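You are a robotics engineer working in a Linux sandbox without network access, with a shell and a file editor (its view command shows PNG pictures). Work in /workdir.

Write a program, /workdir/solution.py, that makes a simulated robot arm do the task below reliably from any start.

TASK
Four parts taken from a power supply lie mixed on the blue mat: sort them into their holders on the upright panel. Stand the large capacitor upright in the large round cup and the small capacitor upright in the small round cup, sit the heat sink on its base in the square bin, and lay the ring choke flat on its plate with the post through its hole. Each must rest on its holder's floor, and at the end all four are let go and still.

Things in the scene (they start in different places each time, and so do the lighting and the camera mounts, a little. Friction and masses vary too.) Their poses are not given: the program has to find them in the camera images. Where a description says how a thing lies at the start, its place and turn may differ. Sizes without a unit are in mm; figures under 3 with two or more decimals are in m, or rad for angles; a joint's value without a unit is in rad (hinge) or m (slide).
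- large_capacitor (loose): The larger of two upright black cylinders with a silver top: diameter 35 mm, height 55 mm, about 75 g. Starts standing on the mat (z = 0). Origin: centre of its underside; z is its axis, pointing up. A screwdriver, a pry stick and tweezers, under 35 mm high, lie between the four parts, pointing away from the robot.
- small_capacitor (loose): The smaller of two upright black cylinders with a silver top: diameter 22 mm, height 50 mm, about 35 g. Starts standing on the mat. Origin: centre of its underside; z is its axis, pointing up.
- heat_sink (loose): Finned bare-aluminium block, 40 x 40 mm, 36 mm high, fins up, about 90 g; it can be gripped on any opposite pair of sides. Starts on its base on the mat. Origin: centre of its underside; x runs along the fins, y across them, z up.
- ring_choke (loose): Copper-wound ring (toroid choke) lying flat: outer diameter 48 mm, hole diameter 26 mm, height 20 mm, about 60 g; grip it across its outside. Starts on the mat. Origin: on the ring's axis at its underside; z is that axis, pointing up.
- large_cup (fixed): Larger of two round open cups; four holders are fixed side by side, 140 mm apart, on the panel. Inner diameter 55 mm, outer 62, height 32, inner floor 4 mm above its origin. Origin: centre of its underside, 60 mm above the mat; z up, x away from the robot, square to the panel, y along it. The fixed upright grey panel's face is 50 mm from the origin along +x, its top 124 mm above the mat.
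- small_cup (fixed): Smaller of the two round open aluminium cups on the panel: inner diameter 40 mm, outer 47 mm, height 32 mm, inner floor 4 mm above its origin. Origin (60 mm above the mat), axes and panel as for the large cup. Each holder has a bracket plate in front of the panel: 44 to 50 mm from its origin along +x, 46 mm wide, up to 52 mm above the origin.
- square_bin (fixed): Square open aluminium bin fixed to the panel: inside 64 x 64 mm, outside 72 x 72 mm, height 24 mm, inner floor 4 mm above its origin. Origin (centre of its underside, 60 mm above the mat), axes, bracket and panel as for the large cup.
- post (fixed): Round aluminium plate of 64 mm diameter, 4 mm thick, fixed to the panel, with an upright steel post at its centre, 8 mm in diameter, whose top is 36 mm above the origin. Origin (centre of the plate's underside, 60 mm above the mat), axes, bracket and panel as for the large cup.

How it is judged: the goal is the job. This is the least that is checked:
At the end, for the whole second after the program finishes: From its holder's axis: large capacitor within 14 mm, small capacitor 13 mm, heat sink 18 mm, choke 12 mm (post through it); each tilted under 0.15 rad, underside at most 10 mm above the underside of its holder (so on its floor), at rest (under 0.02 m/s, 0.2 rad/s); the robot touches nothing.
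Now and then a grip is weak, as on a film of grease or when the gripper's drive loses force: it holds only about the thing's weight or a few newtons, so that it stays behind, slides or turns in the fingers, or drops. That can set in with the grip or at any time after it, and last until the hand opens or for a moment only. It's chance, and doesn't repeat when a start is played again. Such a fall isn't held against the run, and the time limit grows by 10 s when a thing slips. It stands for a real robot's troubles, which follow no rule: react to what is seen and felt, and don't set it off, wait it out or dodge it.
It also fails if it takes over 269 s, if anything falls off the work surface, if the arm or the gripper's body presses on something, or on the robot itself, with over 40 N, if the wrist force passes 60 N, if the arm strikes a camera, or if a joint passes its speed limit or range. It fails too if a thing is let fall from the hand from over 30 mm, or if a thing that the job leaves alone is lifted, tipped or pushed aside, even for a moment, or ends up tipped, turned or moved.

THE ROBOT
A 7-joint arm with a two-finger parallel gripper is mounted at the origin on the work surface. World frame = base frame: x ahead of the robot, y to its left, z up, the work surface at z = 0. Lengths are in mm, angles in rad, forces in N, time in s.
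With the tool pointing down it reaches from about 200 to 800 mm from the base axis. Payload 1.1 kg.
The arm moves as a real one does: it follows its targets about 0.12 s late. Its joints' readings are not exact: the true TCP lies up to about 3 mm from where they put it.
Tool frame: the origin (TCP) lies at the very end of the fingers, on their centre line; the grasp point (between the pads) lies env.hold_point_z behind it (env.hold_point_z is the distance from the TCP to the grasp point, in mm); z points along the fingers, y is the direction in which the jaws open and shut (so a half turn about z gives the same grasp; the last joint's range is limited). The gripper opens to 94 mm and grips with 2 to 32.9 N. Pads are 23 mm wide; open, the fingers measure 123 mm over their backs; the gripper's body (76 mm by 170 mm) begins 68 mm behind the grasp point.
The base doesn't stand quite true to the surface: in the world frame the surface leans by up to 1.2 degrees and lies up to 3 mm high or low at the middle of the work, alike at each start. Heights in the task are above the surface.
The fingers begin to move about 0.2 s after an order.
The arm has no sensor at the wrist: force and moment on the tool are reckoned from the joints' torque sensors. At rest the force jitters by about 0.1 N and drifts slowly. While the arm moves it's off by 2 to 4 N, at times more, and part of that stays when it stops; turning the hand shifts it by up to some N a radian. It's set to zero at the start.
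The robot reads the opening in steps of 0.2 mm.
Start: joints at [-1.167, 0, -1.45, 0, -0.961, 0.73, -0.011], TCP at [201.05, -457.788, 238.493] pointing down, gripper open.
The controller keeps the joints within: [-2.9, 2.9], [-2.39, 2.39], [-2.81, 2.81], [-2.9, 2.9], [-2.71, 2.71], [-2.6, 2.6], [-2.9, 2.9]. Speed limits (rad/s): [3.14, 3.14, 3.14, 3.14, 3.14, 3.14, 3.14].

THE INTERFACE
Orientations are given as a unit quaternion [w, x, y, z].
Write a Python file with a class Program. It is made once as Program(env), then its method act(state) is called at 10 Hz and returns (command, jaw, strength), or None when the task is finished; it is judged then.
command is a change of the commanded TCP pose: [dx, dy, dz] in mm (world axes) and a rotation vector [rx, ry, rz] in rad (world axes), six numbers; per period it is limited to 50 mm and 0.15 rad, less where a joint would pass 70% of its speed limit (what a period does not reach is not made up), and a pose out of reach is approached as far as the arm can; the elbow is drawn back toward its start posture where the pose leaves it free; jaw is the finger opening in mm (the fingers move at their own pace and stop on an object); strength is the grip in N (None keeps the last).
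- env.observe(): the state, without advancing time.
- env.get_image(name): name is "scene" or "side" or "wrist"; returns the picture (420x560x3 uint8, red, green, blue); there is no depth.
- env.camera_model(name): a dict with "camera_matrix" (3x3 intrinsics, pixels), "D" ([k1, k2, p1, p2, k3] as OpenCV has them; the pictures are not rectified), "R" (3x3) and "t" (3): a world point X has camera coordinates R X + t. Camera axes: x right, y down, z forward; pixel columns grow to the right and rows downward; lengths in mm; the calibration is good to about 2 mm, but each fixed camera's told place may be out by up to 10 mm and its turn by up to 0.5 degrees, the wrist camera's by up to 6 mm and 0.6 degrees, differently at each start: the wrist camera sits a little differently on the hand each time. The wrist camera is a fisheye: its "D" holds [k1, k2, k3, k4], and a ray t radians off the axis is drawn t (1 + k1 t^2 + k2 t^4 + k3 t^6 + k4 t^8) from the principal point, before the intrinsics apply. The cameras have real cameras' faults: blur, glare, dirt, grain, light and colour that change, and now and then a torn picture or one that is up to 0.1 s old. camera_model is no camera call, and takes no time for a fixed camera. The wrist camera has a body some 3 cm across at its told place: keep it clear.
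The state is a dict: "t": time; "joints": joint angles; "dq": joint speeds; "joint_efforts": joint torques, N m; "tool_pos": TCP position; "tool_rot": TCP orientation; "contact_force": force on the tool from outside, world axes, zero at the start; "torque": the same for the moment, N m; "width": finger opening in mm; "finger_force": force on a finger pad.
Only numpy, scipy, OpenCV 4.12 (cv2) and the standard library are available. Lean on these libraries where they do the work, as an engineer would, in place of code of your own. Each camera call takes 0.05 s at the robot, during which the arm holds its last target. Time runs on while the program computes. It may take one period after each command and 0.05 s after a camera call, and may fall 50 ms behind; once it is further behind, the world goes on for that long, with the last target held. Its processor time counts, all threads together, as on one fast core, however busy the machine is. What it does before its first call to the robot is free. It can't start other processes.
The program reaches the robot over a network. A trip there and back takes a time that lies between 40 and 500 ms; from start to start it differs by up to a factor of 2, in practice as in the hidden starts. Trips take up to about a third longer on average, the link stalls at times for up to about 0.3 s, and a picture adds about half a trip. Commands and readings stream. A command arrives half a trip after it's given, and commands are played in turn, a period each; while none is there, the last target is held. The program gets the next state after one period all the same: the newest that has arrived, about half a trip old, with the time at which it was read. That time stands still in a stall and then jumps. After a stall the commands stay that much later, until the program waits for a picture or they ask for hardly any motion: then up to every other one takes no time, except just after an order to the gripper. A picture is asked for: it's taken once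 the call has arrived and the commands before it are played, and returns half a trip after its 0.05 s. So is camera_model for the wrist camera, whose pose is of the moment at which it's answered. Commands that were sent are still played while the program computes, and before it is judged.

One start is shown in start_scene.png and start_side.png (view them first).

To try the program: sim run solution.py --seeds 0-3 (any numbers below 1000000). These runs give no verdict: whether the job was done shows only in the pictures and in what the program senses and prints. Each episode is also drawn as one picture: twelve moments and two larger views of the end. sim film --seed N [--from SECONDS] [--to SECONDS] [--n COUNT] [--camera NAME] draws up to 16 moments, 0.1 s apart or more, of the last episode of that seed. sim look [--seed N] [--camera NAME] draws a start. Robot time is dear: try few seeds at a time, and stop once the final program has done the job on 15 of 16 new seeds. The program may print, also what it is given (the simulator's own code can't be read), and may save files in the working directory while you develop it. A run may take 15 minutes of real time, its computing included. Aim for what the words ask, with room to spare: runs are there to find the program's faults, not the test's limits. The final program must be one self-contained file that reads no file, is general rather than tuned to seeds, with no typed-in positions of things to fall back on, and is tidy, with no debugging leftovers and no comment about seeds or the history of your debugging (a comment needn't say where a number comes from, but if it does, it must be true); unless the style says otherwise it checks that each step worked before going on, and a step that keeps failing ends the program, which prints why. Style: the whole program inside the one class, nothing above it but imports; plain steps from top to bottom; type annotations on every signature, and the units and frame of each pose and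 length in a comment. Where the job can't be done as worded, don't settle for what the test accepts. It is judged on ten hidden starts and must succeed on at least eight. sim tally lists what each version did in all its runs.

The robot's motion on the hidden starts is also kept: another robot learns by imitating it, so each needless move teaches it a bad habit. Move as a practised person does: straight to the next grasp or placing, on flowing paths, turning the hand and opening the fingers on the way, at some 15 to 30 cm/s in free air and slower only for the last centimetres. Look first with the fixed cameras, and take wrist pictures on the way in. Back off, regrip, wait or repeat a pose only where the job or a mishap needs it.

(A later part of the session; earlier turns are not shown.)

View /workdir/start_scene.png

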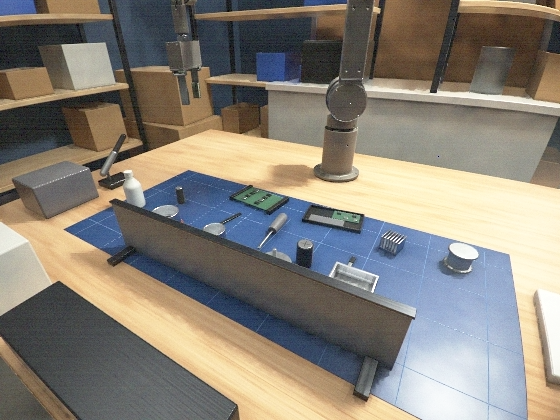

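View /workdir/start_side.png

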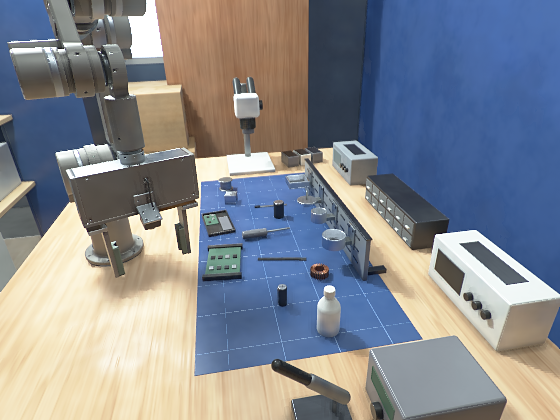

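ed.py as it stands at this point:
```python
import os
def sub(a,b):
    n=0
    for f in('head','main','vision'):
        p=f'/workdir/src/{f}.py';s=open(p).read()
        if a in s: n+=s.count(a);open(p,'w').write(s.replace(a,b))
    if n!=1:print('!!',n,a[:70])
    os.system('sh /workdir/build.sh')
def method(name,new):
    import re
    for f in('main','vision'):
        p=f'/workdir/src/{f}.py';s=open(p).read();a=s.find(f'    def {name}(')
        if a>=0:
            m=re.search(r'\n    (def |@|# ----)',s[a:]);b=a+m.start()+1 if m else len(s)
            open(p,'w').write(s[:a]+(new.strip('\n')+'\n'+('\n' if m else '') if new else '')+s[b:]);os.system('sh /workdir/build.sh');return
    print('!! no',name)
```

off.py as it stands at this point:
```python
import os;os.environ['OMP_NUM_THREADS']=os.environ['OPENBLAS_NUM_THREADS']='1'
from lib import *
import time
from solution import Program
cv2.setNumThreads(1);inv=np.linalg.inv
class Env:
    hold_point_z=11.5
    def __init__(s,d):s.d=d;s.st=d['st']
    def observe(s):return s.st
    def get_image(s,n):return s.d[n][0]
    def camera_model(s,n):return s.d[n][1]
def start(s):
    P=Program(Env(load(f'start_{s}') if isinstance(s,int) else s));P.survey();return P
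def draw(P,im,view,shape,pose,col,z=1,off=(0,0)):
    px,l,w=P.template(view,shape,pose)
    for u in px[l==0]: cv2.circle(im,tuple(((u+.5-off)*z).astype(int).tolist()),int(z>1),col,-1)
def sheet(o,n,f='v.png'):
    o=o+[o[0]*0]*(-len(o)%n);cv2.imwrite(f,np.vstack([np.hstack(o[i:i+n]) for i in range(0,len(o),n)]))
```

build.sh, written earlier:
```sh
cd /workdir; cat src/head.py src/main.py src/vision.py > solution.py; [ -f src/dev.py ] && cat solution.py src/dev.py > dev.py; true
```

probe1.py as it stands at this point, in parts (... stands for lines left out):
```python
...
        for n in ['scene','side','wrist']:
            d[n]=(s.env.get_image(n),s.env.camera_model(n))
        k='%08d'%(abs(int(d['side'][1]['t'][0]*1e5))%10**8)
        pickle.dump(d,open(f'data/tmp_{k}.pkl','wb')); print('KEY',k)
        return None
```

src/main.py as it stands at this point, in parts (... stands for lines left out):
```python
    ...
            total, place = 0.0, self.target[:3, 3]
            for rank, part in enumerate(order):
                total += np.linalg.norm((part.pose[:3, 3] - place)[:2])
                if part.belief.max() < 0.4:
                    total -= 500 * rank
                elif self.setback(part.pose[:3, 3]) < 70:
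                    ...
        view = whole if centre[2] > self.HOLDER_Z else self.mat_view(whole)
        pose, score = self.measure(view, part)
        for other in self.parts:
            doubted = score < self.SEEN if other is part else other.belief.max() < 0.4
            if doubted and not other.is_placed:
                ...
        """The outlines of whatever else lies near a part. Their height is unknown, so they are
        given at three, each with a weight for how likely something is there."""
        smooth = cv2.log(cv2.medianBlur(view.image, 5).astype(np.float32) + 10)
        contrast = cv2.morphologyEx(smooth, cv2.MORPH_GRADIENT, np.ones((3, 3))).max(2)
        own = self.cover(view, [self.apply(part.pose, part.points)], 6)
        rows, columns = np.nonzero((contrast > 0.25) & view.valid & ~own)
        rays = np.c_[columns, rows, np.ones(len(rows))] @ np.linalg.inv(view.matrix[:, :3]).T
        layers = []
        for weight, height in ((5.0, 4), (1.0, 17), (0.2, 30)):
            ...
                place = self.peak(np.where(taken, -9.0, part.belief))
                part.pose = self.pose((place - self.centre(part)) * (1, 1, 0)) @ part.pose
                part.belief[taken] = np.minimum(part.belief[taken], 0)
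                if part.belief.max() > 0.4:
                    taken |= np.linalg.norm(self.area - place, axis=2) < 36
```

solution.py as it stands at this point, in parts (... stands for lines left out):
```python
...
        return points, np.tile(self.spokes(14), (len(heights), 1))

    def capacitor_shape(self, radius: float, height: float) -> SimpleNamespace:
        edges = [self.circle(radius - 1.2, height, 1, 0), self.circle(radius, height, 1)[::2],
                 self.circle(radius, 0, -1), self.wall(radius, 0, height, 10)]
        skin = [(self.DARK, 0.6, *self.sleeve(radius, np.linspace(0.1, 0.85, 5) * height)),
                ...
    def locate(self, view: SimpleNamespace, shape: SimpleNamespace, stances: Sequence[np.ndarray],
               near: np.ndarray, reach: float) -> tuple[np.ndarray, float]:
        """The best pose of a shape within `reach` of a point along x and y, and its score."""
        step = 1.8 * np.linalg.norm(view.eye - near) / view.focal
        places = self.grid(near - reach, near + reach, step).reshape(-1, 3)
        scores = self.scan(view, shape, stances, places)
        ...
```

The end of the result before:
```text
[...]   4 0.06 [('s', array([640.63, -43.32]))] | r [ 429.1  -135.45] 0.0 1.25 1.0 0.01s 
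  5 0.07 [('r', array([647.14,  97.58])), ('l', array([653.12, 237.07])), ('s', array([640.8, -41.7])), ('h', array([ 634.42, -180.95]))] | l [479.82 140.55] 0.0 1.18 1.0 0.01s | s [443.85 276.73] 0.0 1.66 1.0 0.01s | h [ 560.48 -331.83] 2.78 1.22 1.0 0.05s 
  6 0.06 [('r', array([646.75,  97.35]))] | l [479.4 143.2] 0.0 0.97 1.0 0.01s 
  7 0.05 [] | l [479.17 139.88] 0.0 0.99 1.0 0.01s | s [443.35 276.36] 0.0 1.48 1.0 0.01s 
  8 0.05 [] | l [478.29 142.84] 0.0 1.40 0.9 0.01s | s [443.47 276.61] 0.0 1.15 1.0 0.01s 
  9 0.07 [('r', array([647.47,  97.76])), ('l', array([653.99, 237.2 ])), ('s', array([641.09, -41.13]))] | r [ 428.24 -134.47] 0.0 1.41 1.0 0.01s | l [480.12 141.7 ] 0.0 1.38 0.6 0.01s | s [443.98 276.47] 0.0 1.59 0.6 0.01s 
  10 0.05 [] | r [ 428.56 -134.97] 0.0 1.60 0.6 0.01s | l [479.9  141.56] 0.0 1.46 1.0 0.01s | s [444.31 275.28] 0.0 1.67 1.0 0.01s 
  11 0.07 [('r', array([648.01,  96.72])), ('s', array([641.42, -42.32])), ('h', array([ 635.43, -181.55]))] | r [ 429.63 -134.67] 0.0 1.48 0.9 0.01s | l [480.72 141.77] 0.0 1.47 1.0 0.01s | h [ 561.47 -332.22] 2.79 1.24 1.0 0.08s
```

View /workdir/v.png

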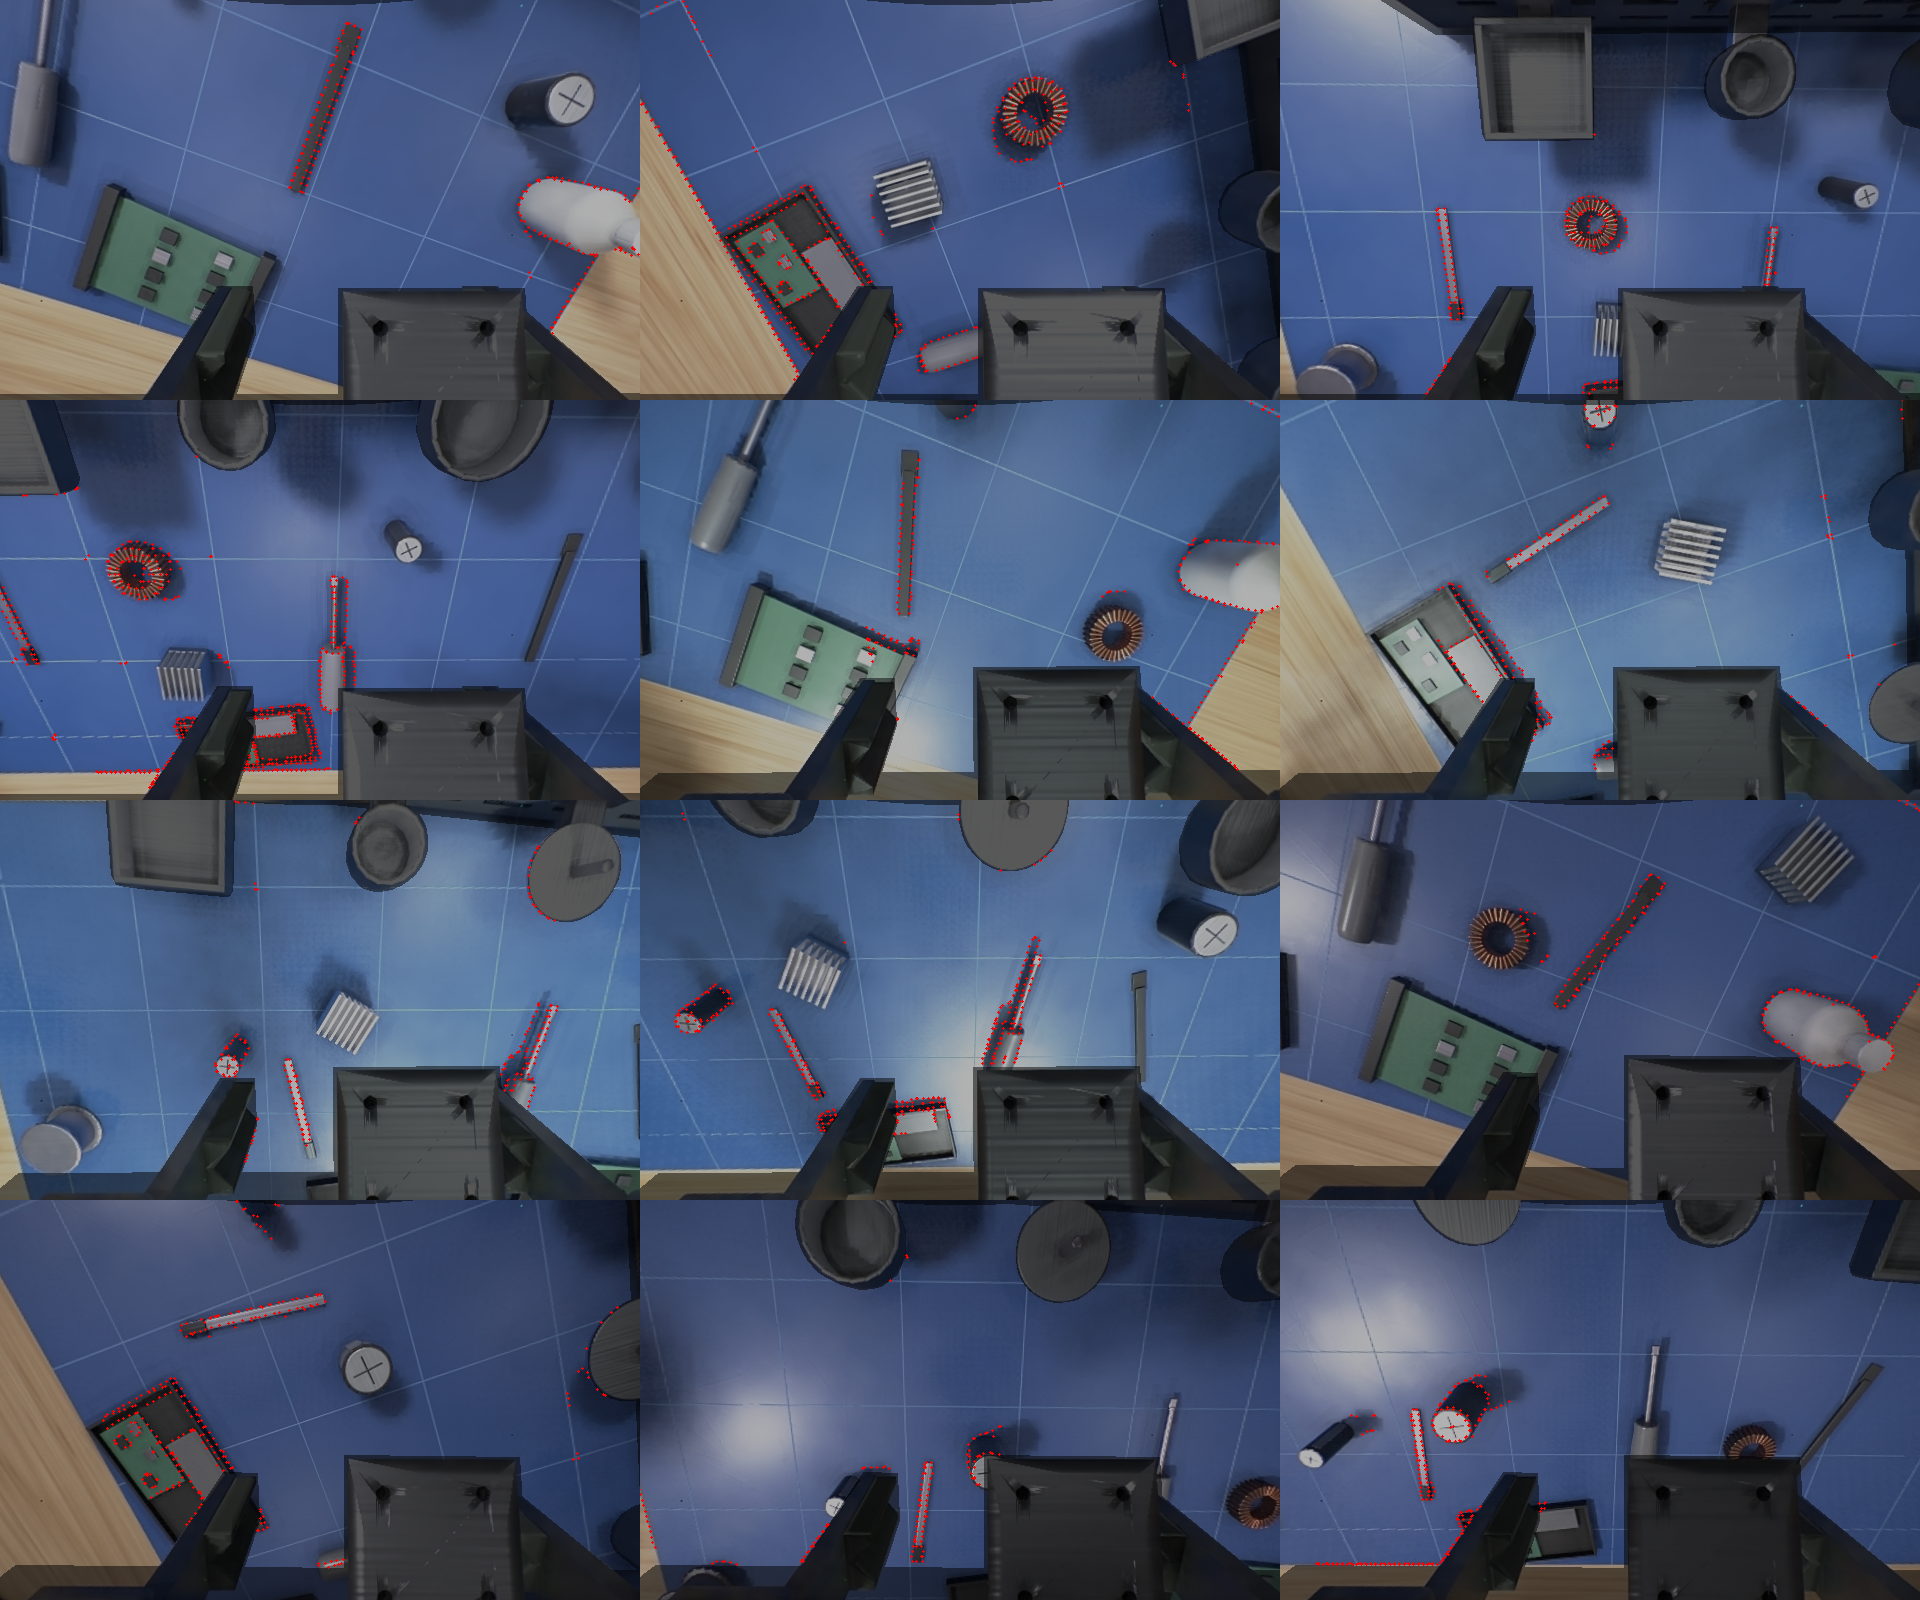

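```bash
cd /workdir; cat > src/dev.py <<'E'


import pickle
Base=Program
np.set_printoptions(precision=2,suppress=True,linewidth=200)
class Rec:
    def __init__(s,env): s.env=env;s.hold_point_z=env.hold_point_z;s.pics=[];s.models={}
    def observe(s): return s.env.observe()
    def camera_model(s,n): s.models[n]=s.env.camera_model(n);return s.models[n]
    def get_image(s,n): im=s.env.get_image(n);s.pics.append((n,im,s.env.observe()));return im
class Program(Base):
    def __init__(s,env): super().__init__(Rec(env));s.log=[];s.ev=[]
    def say(s,*a): print('%.1f'%s.state['t'],*a);s.ev.append((len(s.log),a[0]))
    def act(s,st):
        try: r=super().act(st)
        except Exception:
            import traceback;print(traceback.format_exc());r=None
        s.log.append((st,s.target,s.jaw))
        if r is None:
            k='%08d'%(abs(int(s.env.models['side']['t'][0]*1e5))%10**8)
            pickle.dump((s.env.pics,s.env.models,s.log,s.ev),open(f'data/tmp_{k}.pkl','wb'));print('KEY',k)
        return r
    def survey(s):
        super().survey();s.say('survey',s.panel.pose[:2,3],[(p.name[0],p.pose[:2,3].astype(int).tolist(),round(float(p.belief.max()),1)) for p in s.parts])
    def measure(s,v,p):
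        r=super().measure(v,p);s.say('measure',p.name,r[0][:3,3],'axis',r[0][:3,2],'score %.2f'%r[1]);return r
    def pick(s,g):
        s.say('pick','head %.2f tilt %.2f room %.0f cost %.1f'%(g.heading,g.tilt,g.room,g.cost),'out',(g.way_out[-1]-g.pose)[:3,3].round(),'REST' if g.rest is not None else '')
        yield from super().pick(g);s.say('gripped',round(s.state['width'],1),round(s.state['finger_force'],1))
    def let_go(s):
        s.say('let_go',s.state['contact_force'],(s.tool()-s.target)[:3,3]);yield from super().let_go()
E
cat > go.sh <<'E'
cd /workdir; sh build.sh; sim run ${2:-dev.py} --seeds $1 > last.txt; cat last.txt >> all.txt; grep -v KEY last.txt | sed 's/peaks (.*limit)://'; python3 - <<'F'
import re,os
for b in re.split(r'(?m)^(?=seed \d+:)',open('/workdir/last.txt').read()):
    k=re.search(r'KEY (\d+)',b)
    if k: os.rename(f'/workdir/data/tmp_{k[1]}.pkl','/workdir/data/run_%s.pkl'%re.match(r'seed (\d+)',b)[1])
F
E
python3 - <<'E'
from ed import *
sub('''        contrast = cv2.morphologyEx(smooth, cv2.MORPH_GRADIENT, np.ones((3, 3))).max(2)
        own = self.cover(view, [self.apply(part.pose, part.points)], 6)
        rows, columns = np.nonzero((contrast > 0.25) & view.valid & ~own)
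''','''        hue, light = (cv2.morphologyEx(layer, cv2.MORPH_GRADIENT, np.ones((3, 3)))
                      for layer in (smooth[..., 2] - smooth[..., 0], smooth[..., 0]))
        edges = cv2.erode(view.valid.view(np.uint8), np.ones((9, 9))) & ((hue > 0.2) | (light > 0.3))
        edges[self.cover(view, [self.apply(part.pose, part.points)], 8)] = 0
        _, labels, stats, _ = cv2.connectedComponentsWithStats(edges)
        rows, columns = np.nonzero(edges & (stats[labels, cv2.CC_STAT_AREA] > 25))
''')
sub("self.circle(radius - 1.2, height, 1, 0)","self.circle(0.925 * radius, height, 1, 0)")
sub("step = 1.8 * np.linalg.norm","step = (1.8 if len(stances) > 1 else 1.1) * np.linalg.norm")
s=open('src/main.py').read().replace("belief.max() < 0.4","belief.max() < self.SURE").replace("belief.max() > 0.4","belief.max() > self.SURE");open('src/main.py','w').write(s)
sub("    TRIES = 7","    SURE = 0.6  # least belief, summed over the views, in a part that counts as found\n    TRIES = 7")
E
sh go.sh 4-6
```

```text
seed 4: ran (42.11 s, 2.16 s of it while the program computed)
   {'wrist_N': 12.44, 'joint_speed': 0.33}
  printed:
    2.3 survey [640.73  51.48] [('r', [428, -368], 2.3), ('l', [556, -176], 2.3), ('s', [484, 244], 1.4), ('h', [512, 148], 0.5)]
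    5.9 measure large capacitor [ 562.86 -171.83    0.  ] axis [0. 0. 1.] score 1.10
    5.9 pick head -0.08 tilt 0.00 room 19 cost 0.0 out [ 0.  0. 50.] 
    8.3 gripped 34.7 18.0
    10.9 let_go [ 3.46 -0.57  1.18] [ 0.54 -0.56  1.58]
    14.4 measure ring choke [ 431.26 -367.08    0.  ] axis [0. 0. 1.] score 0.90
    14.4 pick head -0.08 tilt 0.00 room 20 cost 0.0 out [ 0.  0. 50.] 
    16.7 gripped 47.6 18.0
    20.6 let_go [ 4.71 -1.31  1.47] [ 0.88 -0.48  1.78]
    24.0 measure small capacitor [485.35 245.54   0.  ] axis [0. 0. 1.] score 0.79
    24.0 pick head -0.08 tilt 0.00 room 20 cost 0.0 out [ 0.  0. 50.] 
    26.2 gripped 21.6 18.0
    30.5 let_go [ 0.43 -1.8  11.37] [ 2.03 -0.45  5.8 ]
    33.4 measure heat sink [517.79 141.99   0.  ] axis [0. 0. 1.] score 0.99
    33.4 pick head 5.73 tilt 0.00 room 20 cost 0.3 out [ 0.  0. 50.] 
    35.8 gripped 39.9 17.9
    38.8 let_go [ 4.88 -0.57 -1.02] [ 0.37 -0.49  1.23]
    All four parts are in their holders.
seed 5: ran (42.24 s, 1.79 s of it while the program computed)
   {'wrist_N': 7.52, 'joint_speed': 0.31}
  printed:
    2.5 survey [644.98  26.84] [('r', [428, -136], 2.2), ('l', [480, 140], 2.0), ('s', [444, 272], 1.6), ('h', [564, -332], 1.4)]
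    5.9 measure heat sink [ 562.09 -333.42    0.  ] axis [0. 0. 1.] score 1.27
    5.9 pick head 5.92 tilt 0.00 room 20 cost 0.2 out [ 0.  0. 50.] 
    8.1 gripped 39.9 18.0
    12.4 let_go [-2.62 -2.77  3.31] [ 0.71 -0.43  1.77]
    15.6 measure ring choke [ 426.87 -135.65    0.  ] axis [0. 0. 1.] score 1.18
    15.6 pick head -0.04 tilt 0.00 room 20 cost 0.0 out [ 0.  0. 50.] 
    17.4 gripped 48.4 0.0
    22.2 let_go [-0.92 -2.54  0.13] [ 0.56 -0.46  1.15]
    25.2 measure large capacitor [480.25 143.03   0.  ] axis [0. 0. 1.] score 1.06
    25.2 pick head -0.04 tilt 0.00 room 20 cost 0.0 out [ 0.  0. 50.] 
    27.2 gripped 34.7 18.0
    30.2 let_go [-2.08 -3.76  0.53] [ 0.15 -0.06  1.04]
    33.4 measure small capacitor [442.9  275.06   0.  ] axis [0. 0. 1.] score 1.06
    33.4 pick head -0.04 tilt 0.00 room 20 cost 0.0 out [ 0.  0. 50.] 
    35.5 gripped 21.6 18.0
    39.0 let_go [-1.47 -3.13  0.13] [ 0.39 -0.78  1.24]
    All four parts are in their holders.
seed 6: ran (42.44 s, 1.56 s of it while the program computed)
   {'wrist_N': 9.2, 'joint_speed': 0.28}
  printed:
    2.4 survey [634.15  77.52] [('r', [452, -264], 2.4), ('l', [456, -156], 3.0), ('s', [536, 384], 1.2), ('h', [448, 68], 0.9)]
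    5.6 measure ring choke [ 446.66 -266.59    0.  ] axis [0. 0. 1.] score 0.76
    5.6 pick head -0.02 tilt 0.00 room 20 cost 0.0 out [ 0.  0. 50.] 
    7.5 gripped 48.4 0.7
    11.9 let_go [-5.04 -0.87  0.82] [ 0.66 -0.53  1.42]
    14.9 measure large capacitor [ 453.74 -159.98    0.  ] axis [0. 0. 1.] score 0.78
    14.9 pick head -0.03 tilt 0.00 room 20 cost 0.0 out [ 0.  0. 50.] 
    16.9 gripped 34.7 18.0
    21.8 let_go [-5.06 -0.95  1.51] [ 0.49 -0.41  1.27]
    25.1 measure heat sink [442.03  63.02   0.  ] axis [0. 0. 1.] score 1.03
    25.1 pick head -0.02 tilt 0.00 room 20 cost 0.0 out [ 0.  0. 50.] 
    27.0 gripped 39.9 18.0
    30.3 let_go [-5.77 -0.6   0.64] [ 0.36 -0.27  1.08]
    33.2 measure small capacitor [534.58 378.49   0.  ] axis [0. 0. 1.] score 1.09
    33.2 pick head -0.02 tilt 0.00 room 20 cost 0.0 out [ 0.  0. 50.] 
    35.1 gripped 21.6 18.0
    39.2 let_go [-5.83 -0.99  2.1 ] [ 0.69 -1.02  1.71]
    All four parts are in their holders.
seed 4 drawn, picture: /workdir/pics/film_31_4.png
seed 5 drawn, picture: /workdir/pics/film_31_5.png
seed 6 drawn, picture: /workdir/pics/film_31_6.png
3 run
```

View /workdir/pics/film_31_4.png

```bash
cd /workdir; cat > tr.py <<'E'
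import sys
from off import *
P=Program(None)
for s in sys.argv[3:]:
  pics,m,log,ev=load(f'run_{s}')
  for i,n in ev:
    if n==sys.argv[1]:
        a,b=map(int,sys.argv[2].split(':'));L=log[i-a:i+b];f=lambda x:' '.join('%6.1f'%v for v in x)
        print(s,n);print(' t  ',f([l[0]['t'] for l in L]));print(' cz ',f([l[1][2,3] for l in L]));print(' z  ',f([P.apply(inv(P.bench),l[0]['tool_pos'])[2] for l in L]));print(' Fz ',f([l[0]['contact_force'][2] for l in L]));print(' w  ',f([l[0]['width'] for l in L]));print(' ff ',f([l[0]['finger_force'] for l in L]))
E
python3 tr.py let_go 16:8 4 6 | grep -v ' ff\| t '; python3 tr.py gripped 12:8 5 | head -14
cat > wp.py <<'E'
import sys
from off import *
o=[]
for s in sys.argv[1:]:
    for n,im,st in load(f'run_{s}')[0][3:]:
        x=im[:300,40:520,::-1].copy() if n=='wrist' else im[100:400,40:520,::-1].copy();cv2.putText(x,f"{s} {st['t']:.1f}",(3,14),0,.5,(0,255,255));o.append(x)
sheet(o,4)
E
python3 wp.py 4 6
```

View /workdir/v.png

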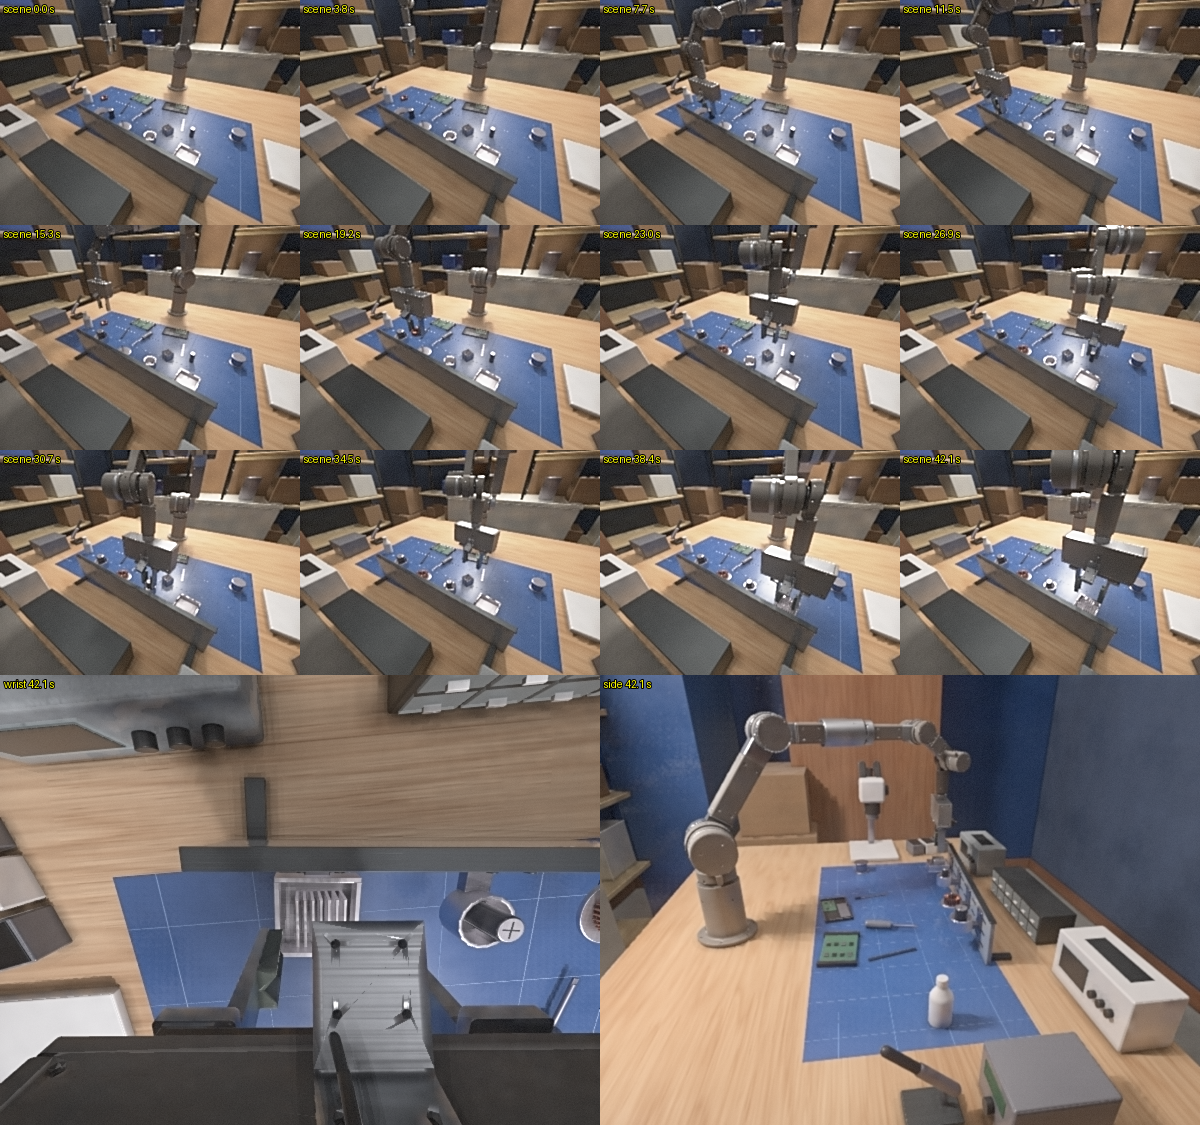

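```text
4 let_go
 cz   137.6  124.7  112.6  103.7   98.3   95.7   94.6   94.5   94.5   94.5   94.5   94.5   94.5   94.5   94.5   94.5   94.5   94.5   94.5   94.5   94.5   94.5   94.5   95.3
 z     70.6   89.7  112.6  134.9  147.1  151.0  144.8  134.0  123.6  109.2  102.6   97.9   96.4   96.0   96.1   96.0   96.1   96.0   96.1   96.0   96.0   96.0   96.0   94.7
 Fz    -0.7   -0.7   -1.8   -0.5   -1.1    0.3    0.1   -1.3   -0.5   -0.7    0.1   -0.4    0.5    1.4    1.2    1.1    1.2    1.2    1.1    4.3    6.0    6.0    6.0    0.6
 w     34.7   34.7   34.7   34.7   34.7   34.7   34.7   34.7   34.7   34.7   34.7   34.7   34.7   34.7   34.7   34.7   34.7   34.7   34.7   34.7   34.7   34.7   34.7   45.1
4 let_go
 cz   101.5   88.5   78.5   71.8   68.4   66.8   66.5   66.5   66.5   66.5   66.5   66.5   66.5   66.5   66.5   66.5   66.5   66.5   66.5   66.5   66.5   66.5   66.5   67.3
 z    123.7  126.5  128.4  130.1  128.5  122.0  110.7   97.9   85.8   75.2   71.5   68.8   68.3   68.3   68.3   68.3   68.3   68.2   68.2   68.2   68.2   68.2   68.2   66.7
 Fz    -0.3   -0.6    0.5   -0.3    1.1    0.1   -0.5   -0.5   -1.0   -0.2    0.2   -1.7    1.0    0.9    0.7    0.8    1.5    3.5    3.5    6.8    8.3    8.2    8.3    0.0
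 w     47.6   47.6   47.6   47.6   47.6   47.6   47.6   47.6   47.6   47.6   47.6   47.6   47.6   47.6   47.6   47.6   47.6   47.6   47.6   47.6   47.6   47.6   47.6   58.3
4 let_go
 cz   139.9  126.6  114.1  104.8   98.9   96.0   94.7   94.5   94.5   94.5   94.5   94.5   94.5   94.5   94.5   94.5   94.5   94.5   94.5   94.5   94.5   94.5   94.5   95.3
 z    157.8  157.8  157.9  157.9  156.4  153.3  141.5  132.2  120.8  108.8  102.5  100.3  100.3  100.3  100.3  100.3  100.3  100.3  100.3  100.3  100.3  100.3  100.3   97.4
 Fz    -0.0    0.0   -0.2   -0.2   -1.1   -0.1   -0.3   -0.3   -1.3   -0.7   -0.2   10.9   11.9   11.4   11.6   11.6   11.4   11.5   11.6   11.5   11.6   11.5   11.5   -0.4
 w     21.3   21.3   21.3   21.3   21.3   21.3   21.3   21.3   21.3   21.3   21.3   21.3   21.3   21.3   21.3   21.3   21.3   21.3   21.3   21.3   21.3   21.3   21.3   32.7
4 let_go
 cz   126.5  113.1  101.8   93.9   89.4   87.2   86.5   86.5   86.5   86.5   86.5   86.5   86.5   86.5   86.5   86.5   86.5   86.5   86.5   86.5   86.5   86.5   86.5   87.3
 z    118.7  123.0  123.0  141.1  144.4  144.6  144.1  136.1  124.2  113.2  101.8   94.0   90.8   88.7   88.0   87.9   87.7   87.7   87.7   87.7   87.7   87.7   87.7   87.7
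 Fz    -1.0   -0.1   -0.1   -0.3   -0.7   -1.6   -1.9   -0.5   -0.7   -0.0   -0.9   -0.8   -0.5   -0.8   -0.4   -0.6   -1.0   -0.6   -0.5   -0.5   -0.6   -0.5   -0.5   -0.3
 w     39.9   39.9   39.9   39.9   39.9   39.9   39.9   39.9   39.9   39.9   39.9   39.9   39.9   39.9   39.9   39.9   39.9   39.9   39.9   39.9   39.9   39.9   39.9   44.4
6 let_go
 cz   109.4   95.9   84.0   75.3   70.1   67.6   66.6   66.5   66.5   66.5   66.5   66.5   66.5   66.5   66.5   66.5   66.5   66.5   66.5   66.5   66.5   66.5   66.5   67.3
 z    129.8  129.8  129.9  129.5  127.3  121.3  109.4  100.8   89.4   78.3   72.2   69.2   68.3   67.9   67.9   67.9   67.9   67.9   67.9   67.9   67.9   67.9   67.9   67.0
 Fz     0.1    0.2    0.3    0.2    1.5    0.6   -1.3   -0.2   -0.3   -0.2    0.4    0.5    0.4    0.2    0.9    1.0    0.8    0.8    0.8    5.4    5.4    5.4    5.4    0.5
 w     47.6   47.6   47.6   47.6   47.6   47.6   47.6   47.6   47.6   47.6   47.6   47.6   47.6   47.6   47.6   47.6   47.6   47.6   47.6   47.6   47.6   47.6   47.6   59.0
6 let_go
 cz   139.8  126.6  114.1  104.7   98.9   96.0   94.7   94.5   94.5   94.5   94.5   94.5   94.5   94.5   94.5   94.5   94.5   94.5   94.5   94.5   94.5   94.5   94.5   95.3
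 z    157.8  157.8  157.9  157.8  156.3  155.0  147.3  136.9  126.5  113.8  104.6   99.4   97.1   96.2   95.9   95.8   95.8   95.8   95.7   95.7   95.7   95.7   95.7   95.4
 Fz     0.5    0.5    0.0    0.0    0.8   -0.2    0.2   -0.6   -0.3   -1.3   -0.2    0.7    0.4    0.5    0.6    0.6    1.5    1.9    2.3    2.8    3.5    4.2    4.7    0.6
 w     34.7   34.7   34.7   34.7   34.7   34.7   34.7   34.7   34.7   34.7   34.7   34.7   34.7   34.7   34.7   34.7   34.7   34.7   34.7   34.7   34.7   34.7   34.7   38.9
6 let_go
 cz   128.8  115.5  103.7   95.1   90.0   87.5   86.6   86.5   86.5   86.5   86.5   86.5   86.5   86.5   86.5   86.5   86.5   86.5   86.5   86.5   86.5   86.5   86.5   87.3
 z    120.4  127.8  134.6  140.9  144.0  144.2  135.4  124.6  112.9  100.2   93.5   90.3   88.5   88.0   87.9   87.7   87.6   87.5   87.4   87.4   87.4   87.4   87.4   87.4
 Fz    -2.4   -0.0   -0.8   -0.5   -1.3   -1.6    0.2    0.1   -1.2   -1.6   -0.8    0.4    0.7    0.8    0.6    0.9    0.6    0.5    0.7    0.8    0.7    0.7    0.6    2.0
 w     39.9   39.9   39.9   39.9   39.9   39.9   39.9   39.9   39.9   39.9   39.9   39.9   39.9   39.9   39.9   39.9   39.9   39.9   39.9   39.9   39.9   39.9   39.9   50.3
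6 let_go
 cz   134.4  120.7  109.5  101.7   97.3   95.2   94.5   94.5   94.5   94.5   94.5   94.5   94.5   94.5   94.5   94.5   94.5   94.5   94.5   94.5   94.5   94.5   94.5   95.3
 z    187.7  187.4  186.8  183.5  175.8  160.0  142.4  125.6  111.4  104.5   98.9   96.8   96.2   96.2   96.2   96.2   96.2   96.2   96.2   96.2   96.1   96.1   96.1   94.2
 Fz    -0.7   -0.2   -1.0    0.0    0.4   -0.7    0.4    0.3    1.9   -0.4   -0.0    0.1    2.4    2.1    2.2    2.2    2.1    5.2    5.3    5.3    5.4    9.8    9.8    0.5
 w     21.6   21.6   21.6   21.6   21.6   21.6   21.6   21.6   21.6   21.6   21.6   21.6   21.6   21.6   21.6   21.6   21.6   21.6   21.6   21.6   21.6   21.6   21.6   33.0
5 gripped
 t      6.9    7.0    7.1    7.2    7.3    7.4    7.5    7.6    7.7    7.8    7.9    8.0    8.1    8.2    8.3    8.4    8.5    8.6    8.7    8.8
 cz    25.1   23.4   23.0   23.0   23.0   23.0   23.0   23.0   23.0   23.0   23.0   23.0   23.8   28.4   37.8   51.0   64.6   77.5   89.6  101.2
 z     86.1   75.6   66.7   51.4   43.6   33.6   27.7   25.4   24.8   24.6   24.4   24.2   24.2   24.2   24.2   24.2   24.2   24.2   24.2   24.2
 Fz     0.2   -0.1    0.5    0.1    0.6    0.3    0.1   -0.3   -0.2   -0.4   -0.3   -0.2    0.6    0.7    1.1    1.1    1.1    0.8    3.2    3.0
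 w     56.0   56.0   56.0   56.0   56.0   56.0   56.0   56.0   56.0   56.0   55.3   41.9   39.9   39.9   39.9   39.9   39.9   39.9   39.9   39.9
 ff     0.0    0.0    0.0    0.0    0.0    0.0    0.0    0.0    0.0    0.0    0.0    0.0   18.0   18.0   18.0   18.0   18.0   18.0   18.0   18.0
5 gripped
 t     16.2   16.3   16.4   16.5   16.6   16.7   16.8   16.9   17.0   17.1   17.2   17.3   17.4   17.5   17.6   17.7   17.8   17.9   18.0   18.1
 cz    13.3    6.8    4.0    3.1    3.0    3.0    3.0    3.0    3.0    3.0    3.0    3.0    3.8    8.4   17.8   31.0   43.8   54.3   62.2   68.8
 z     94.1   84.6   74.8   53.5   37.7   26.4   17.1    8.8    5.6    4.5    4.3    4.2    4.1    4.1    4.1    4.1    4.1    4.1    4.1    5.2
 Fz    -0.8    0.0    0.4    0.6    1.7    0.3    1.3    0.9    0.4    0.7    0.3    0.3    0.4    0.7    0.1   -0.5   -1.1   -1.1   -1.4   -1.0
 w     64.0   64.0   64.0   64.0   64.0   64.0   64.0   64.0   64.0   64.0   64.0   63.7   48.4   47.4   47.4   47.4   47.4   47.4   47.4   47.4
 ff     0.0    0.0    0.0    0.0    0.0    0.0    0.0    0.0    0.0    0.0    0.0    0.0    0.0   18.0   18.0   18.0   18.0   18.0   18.0   18.0
```

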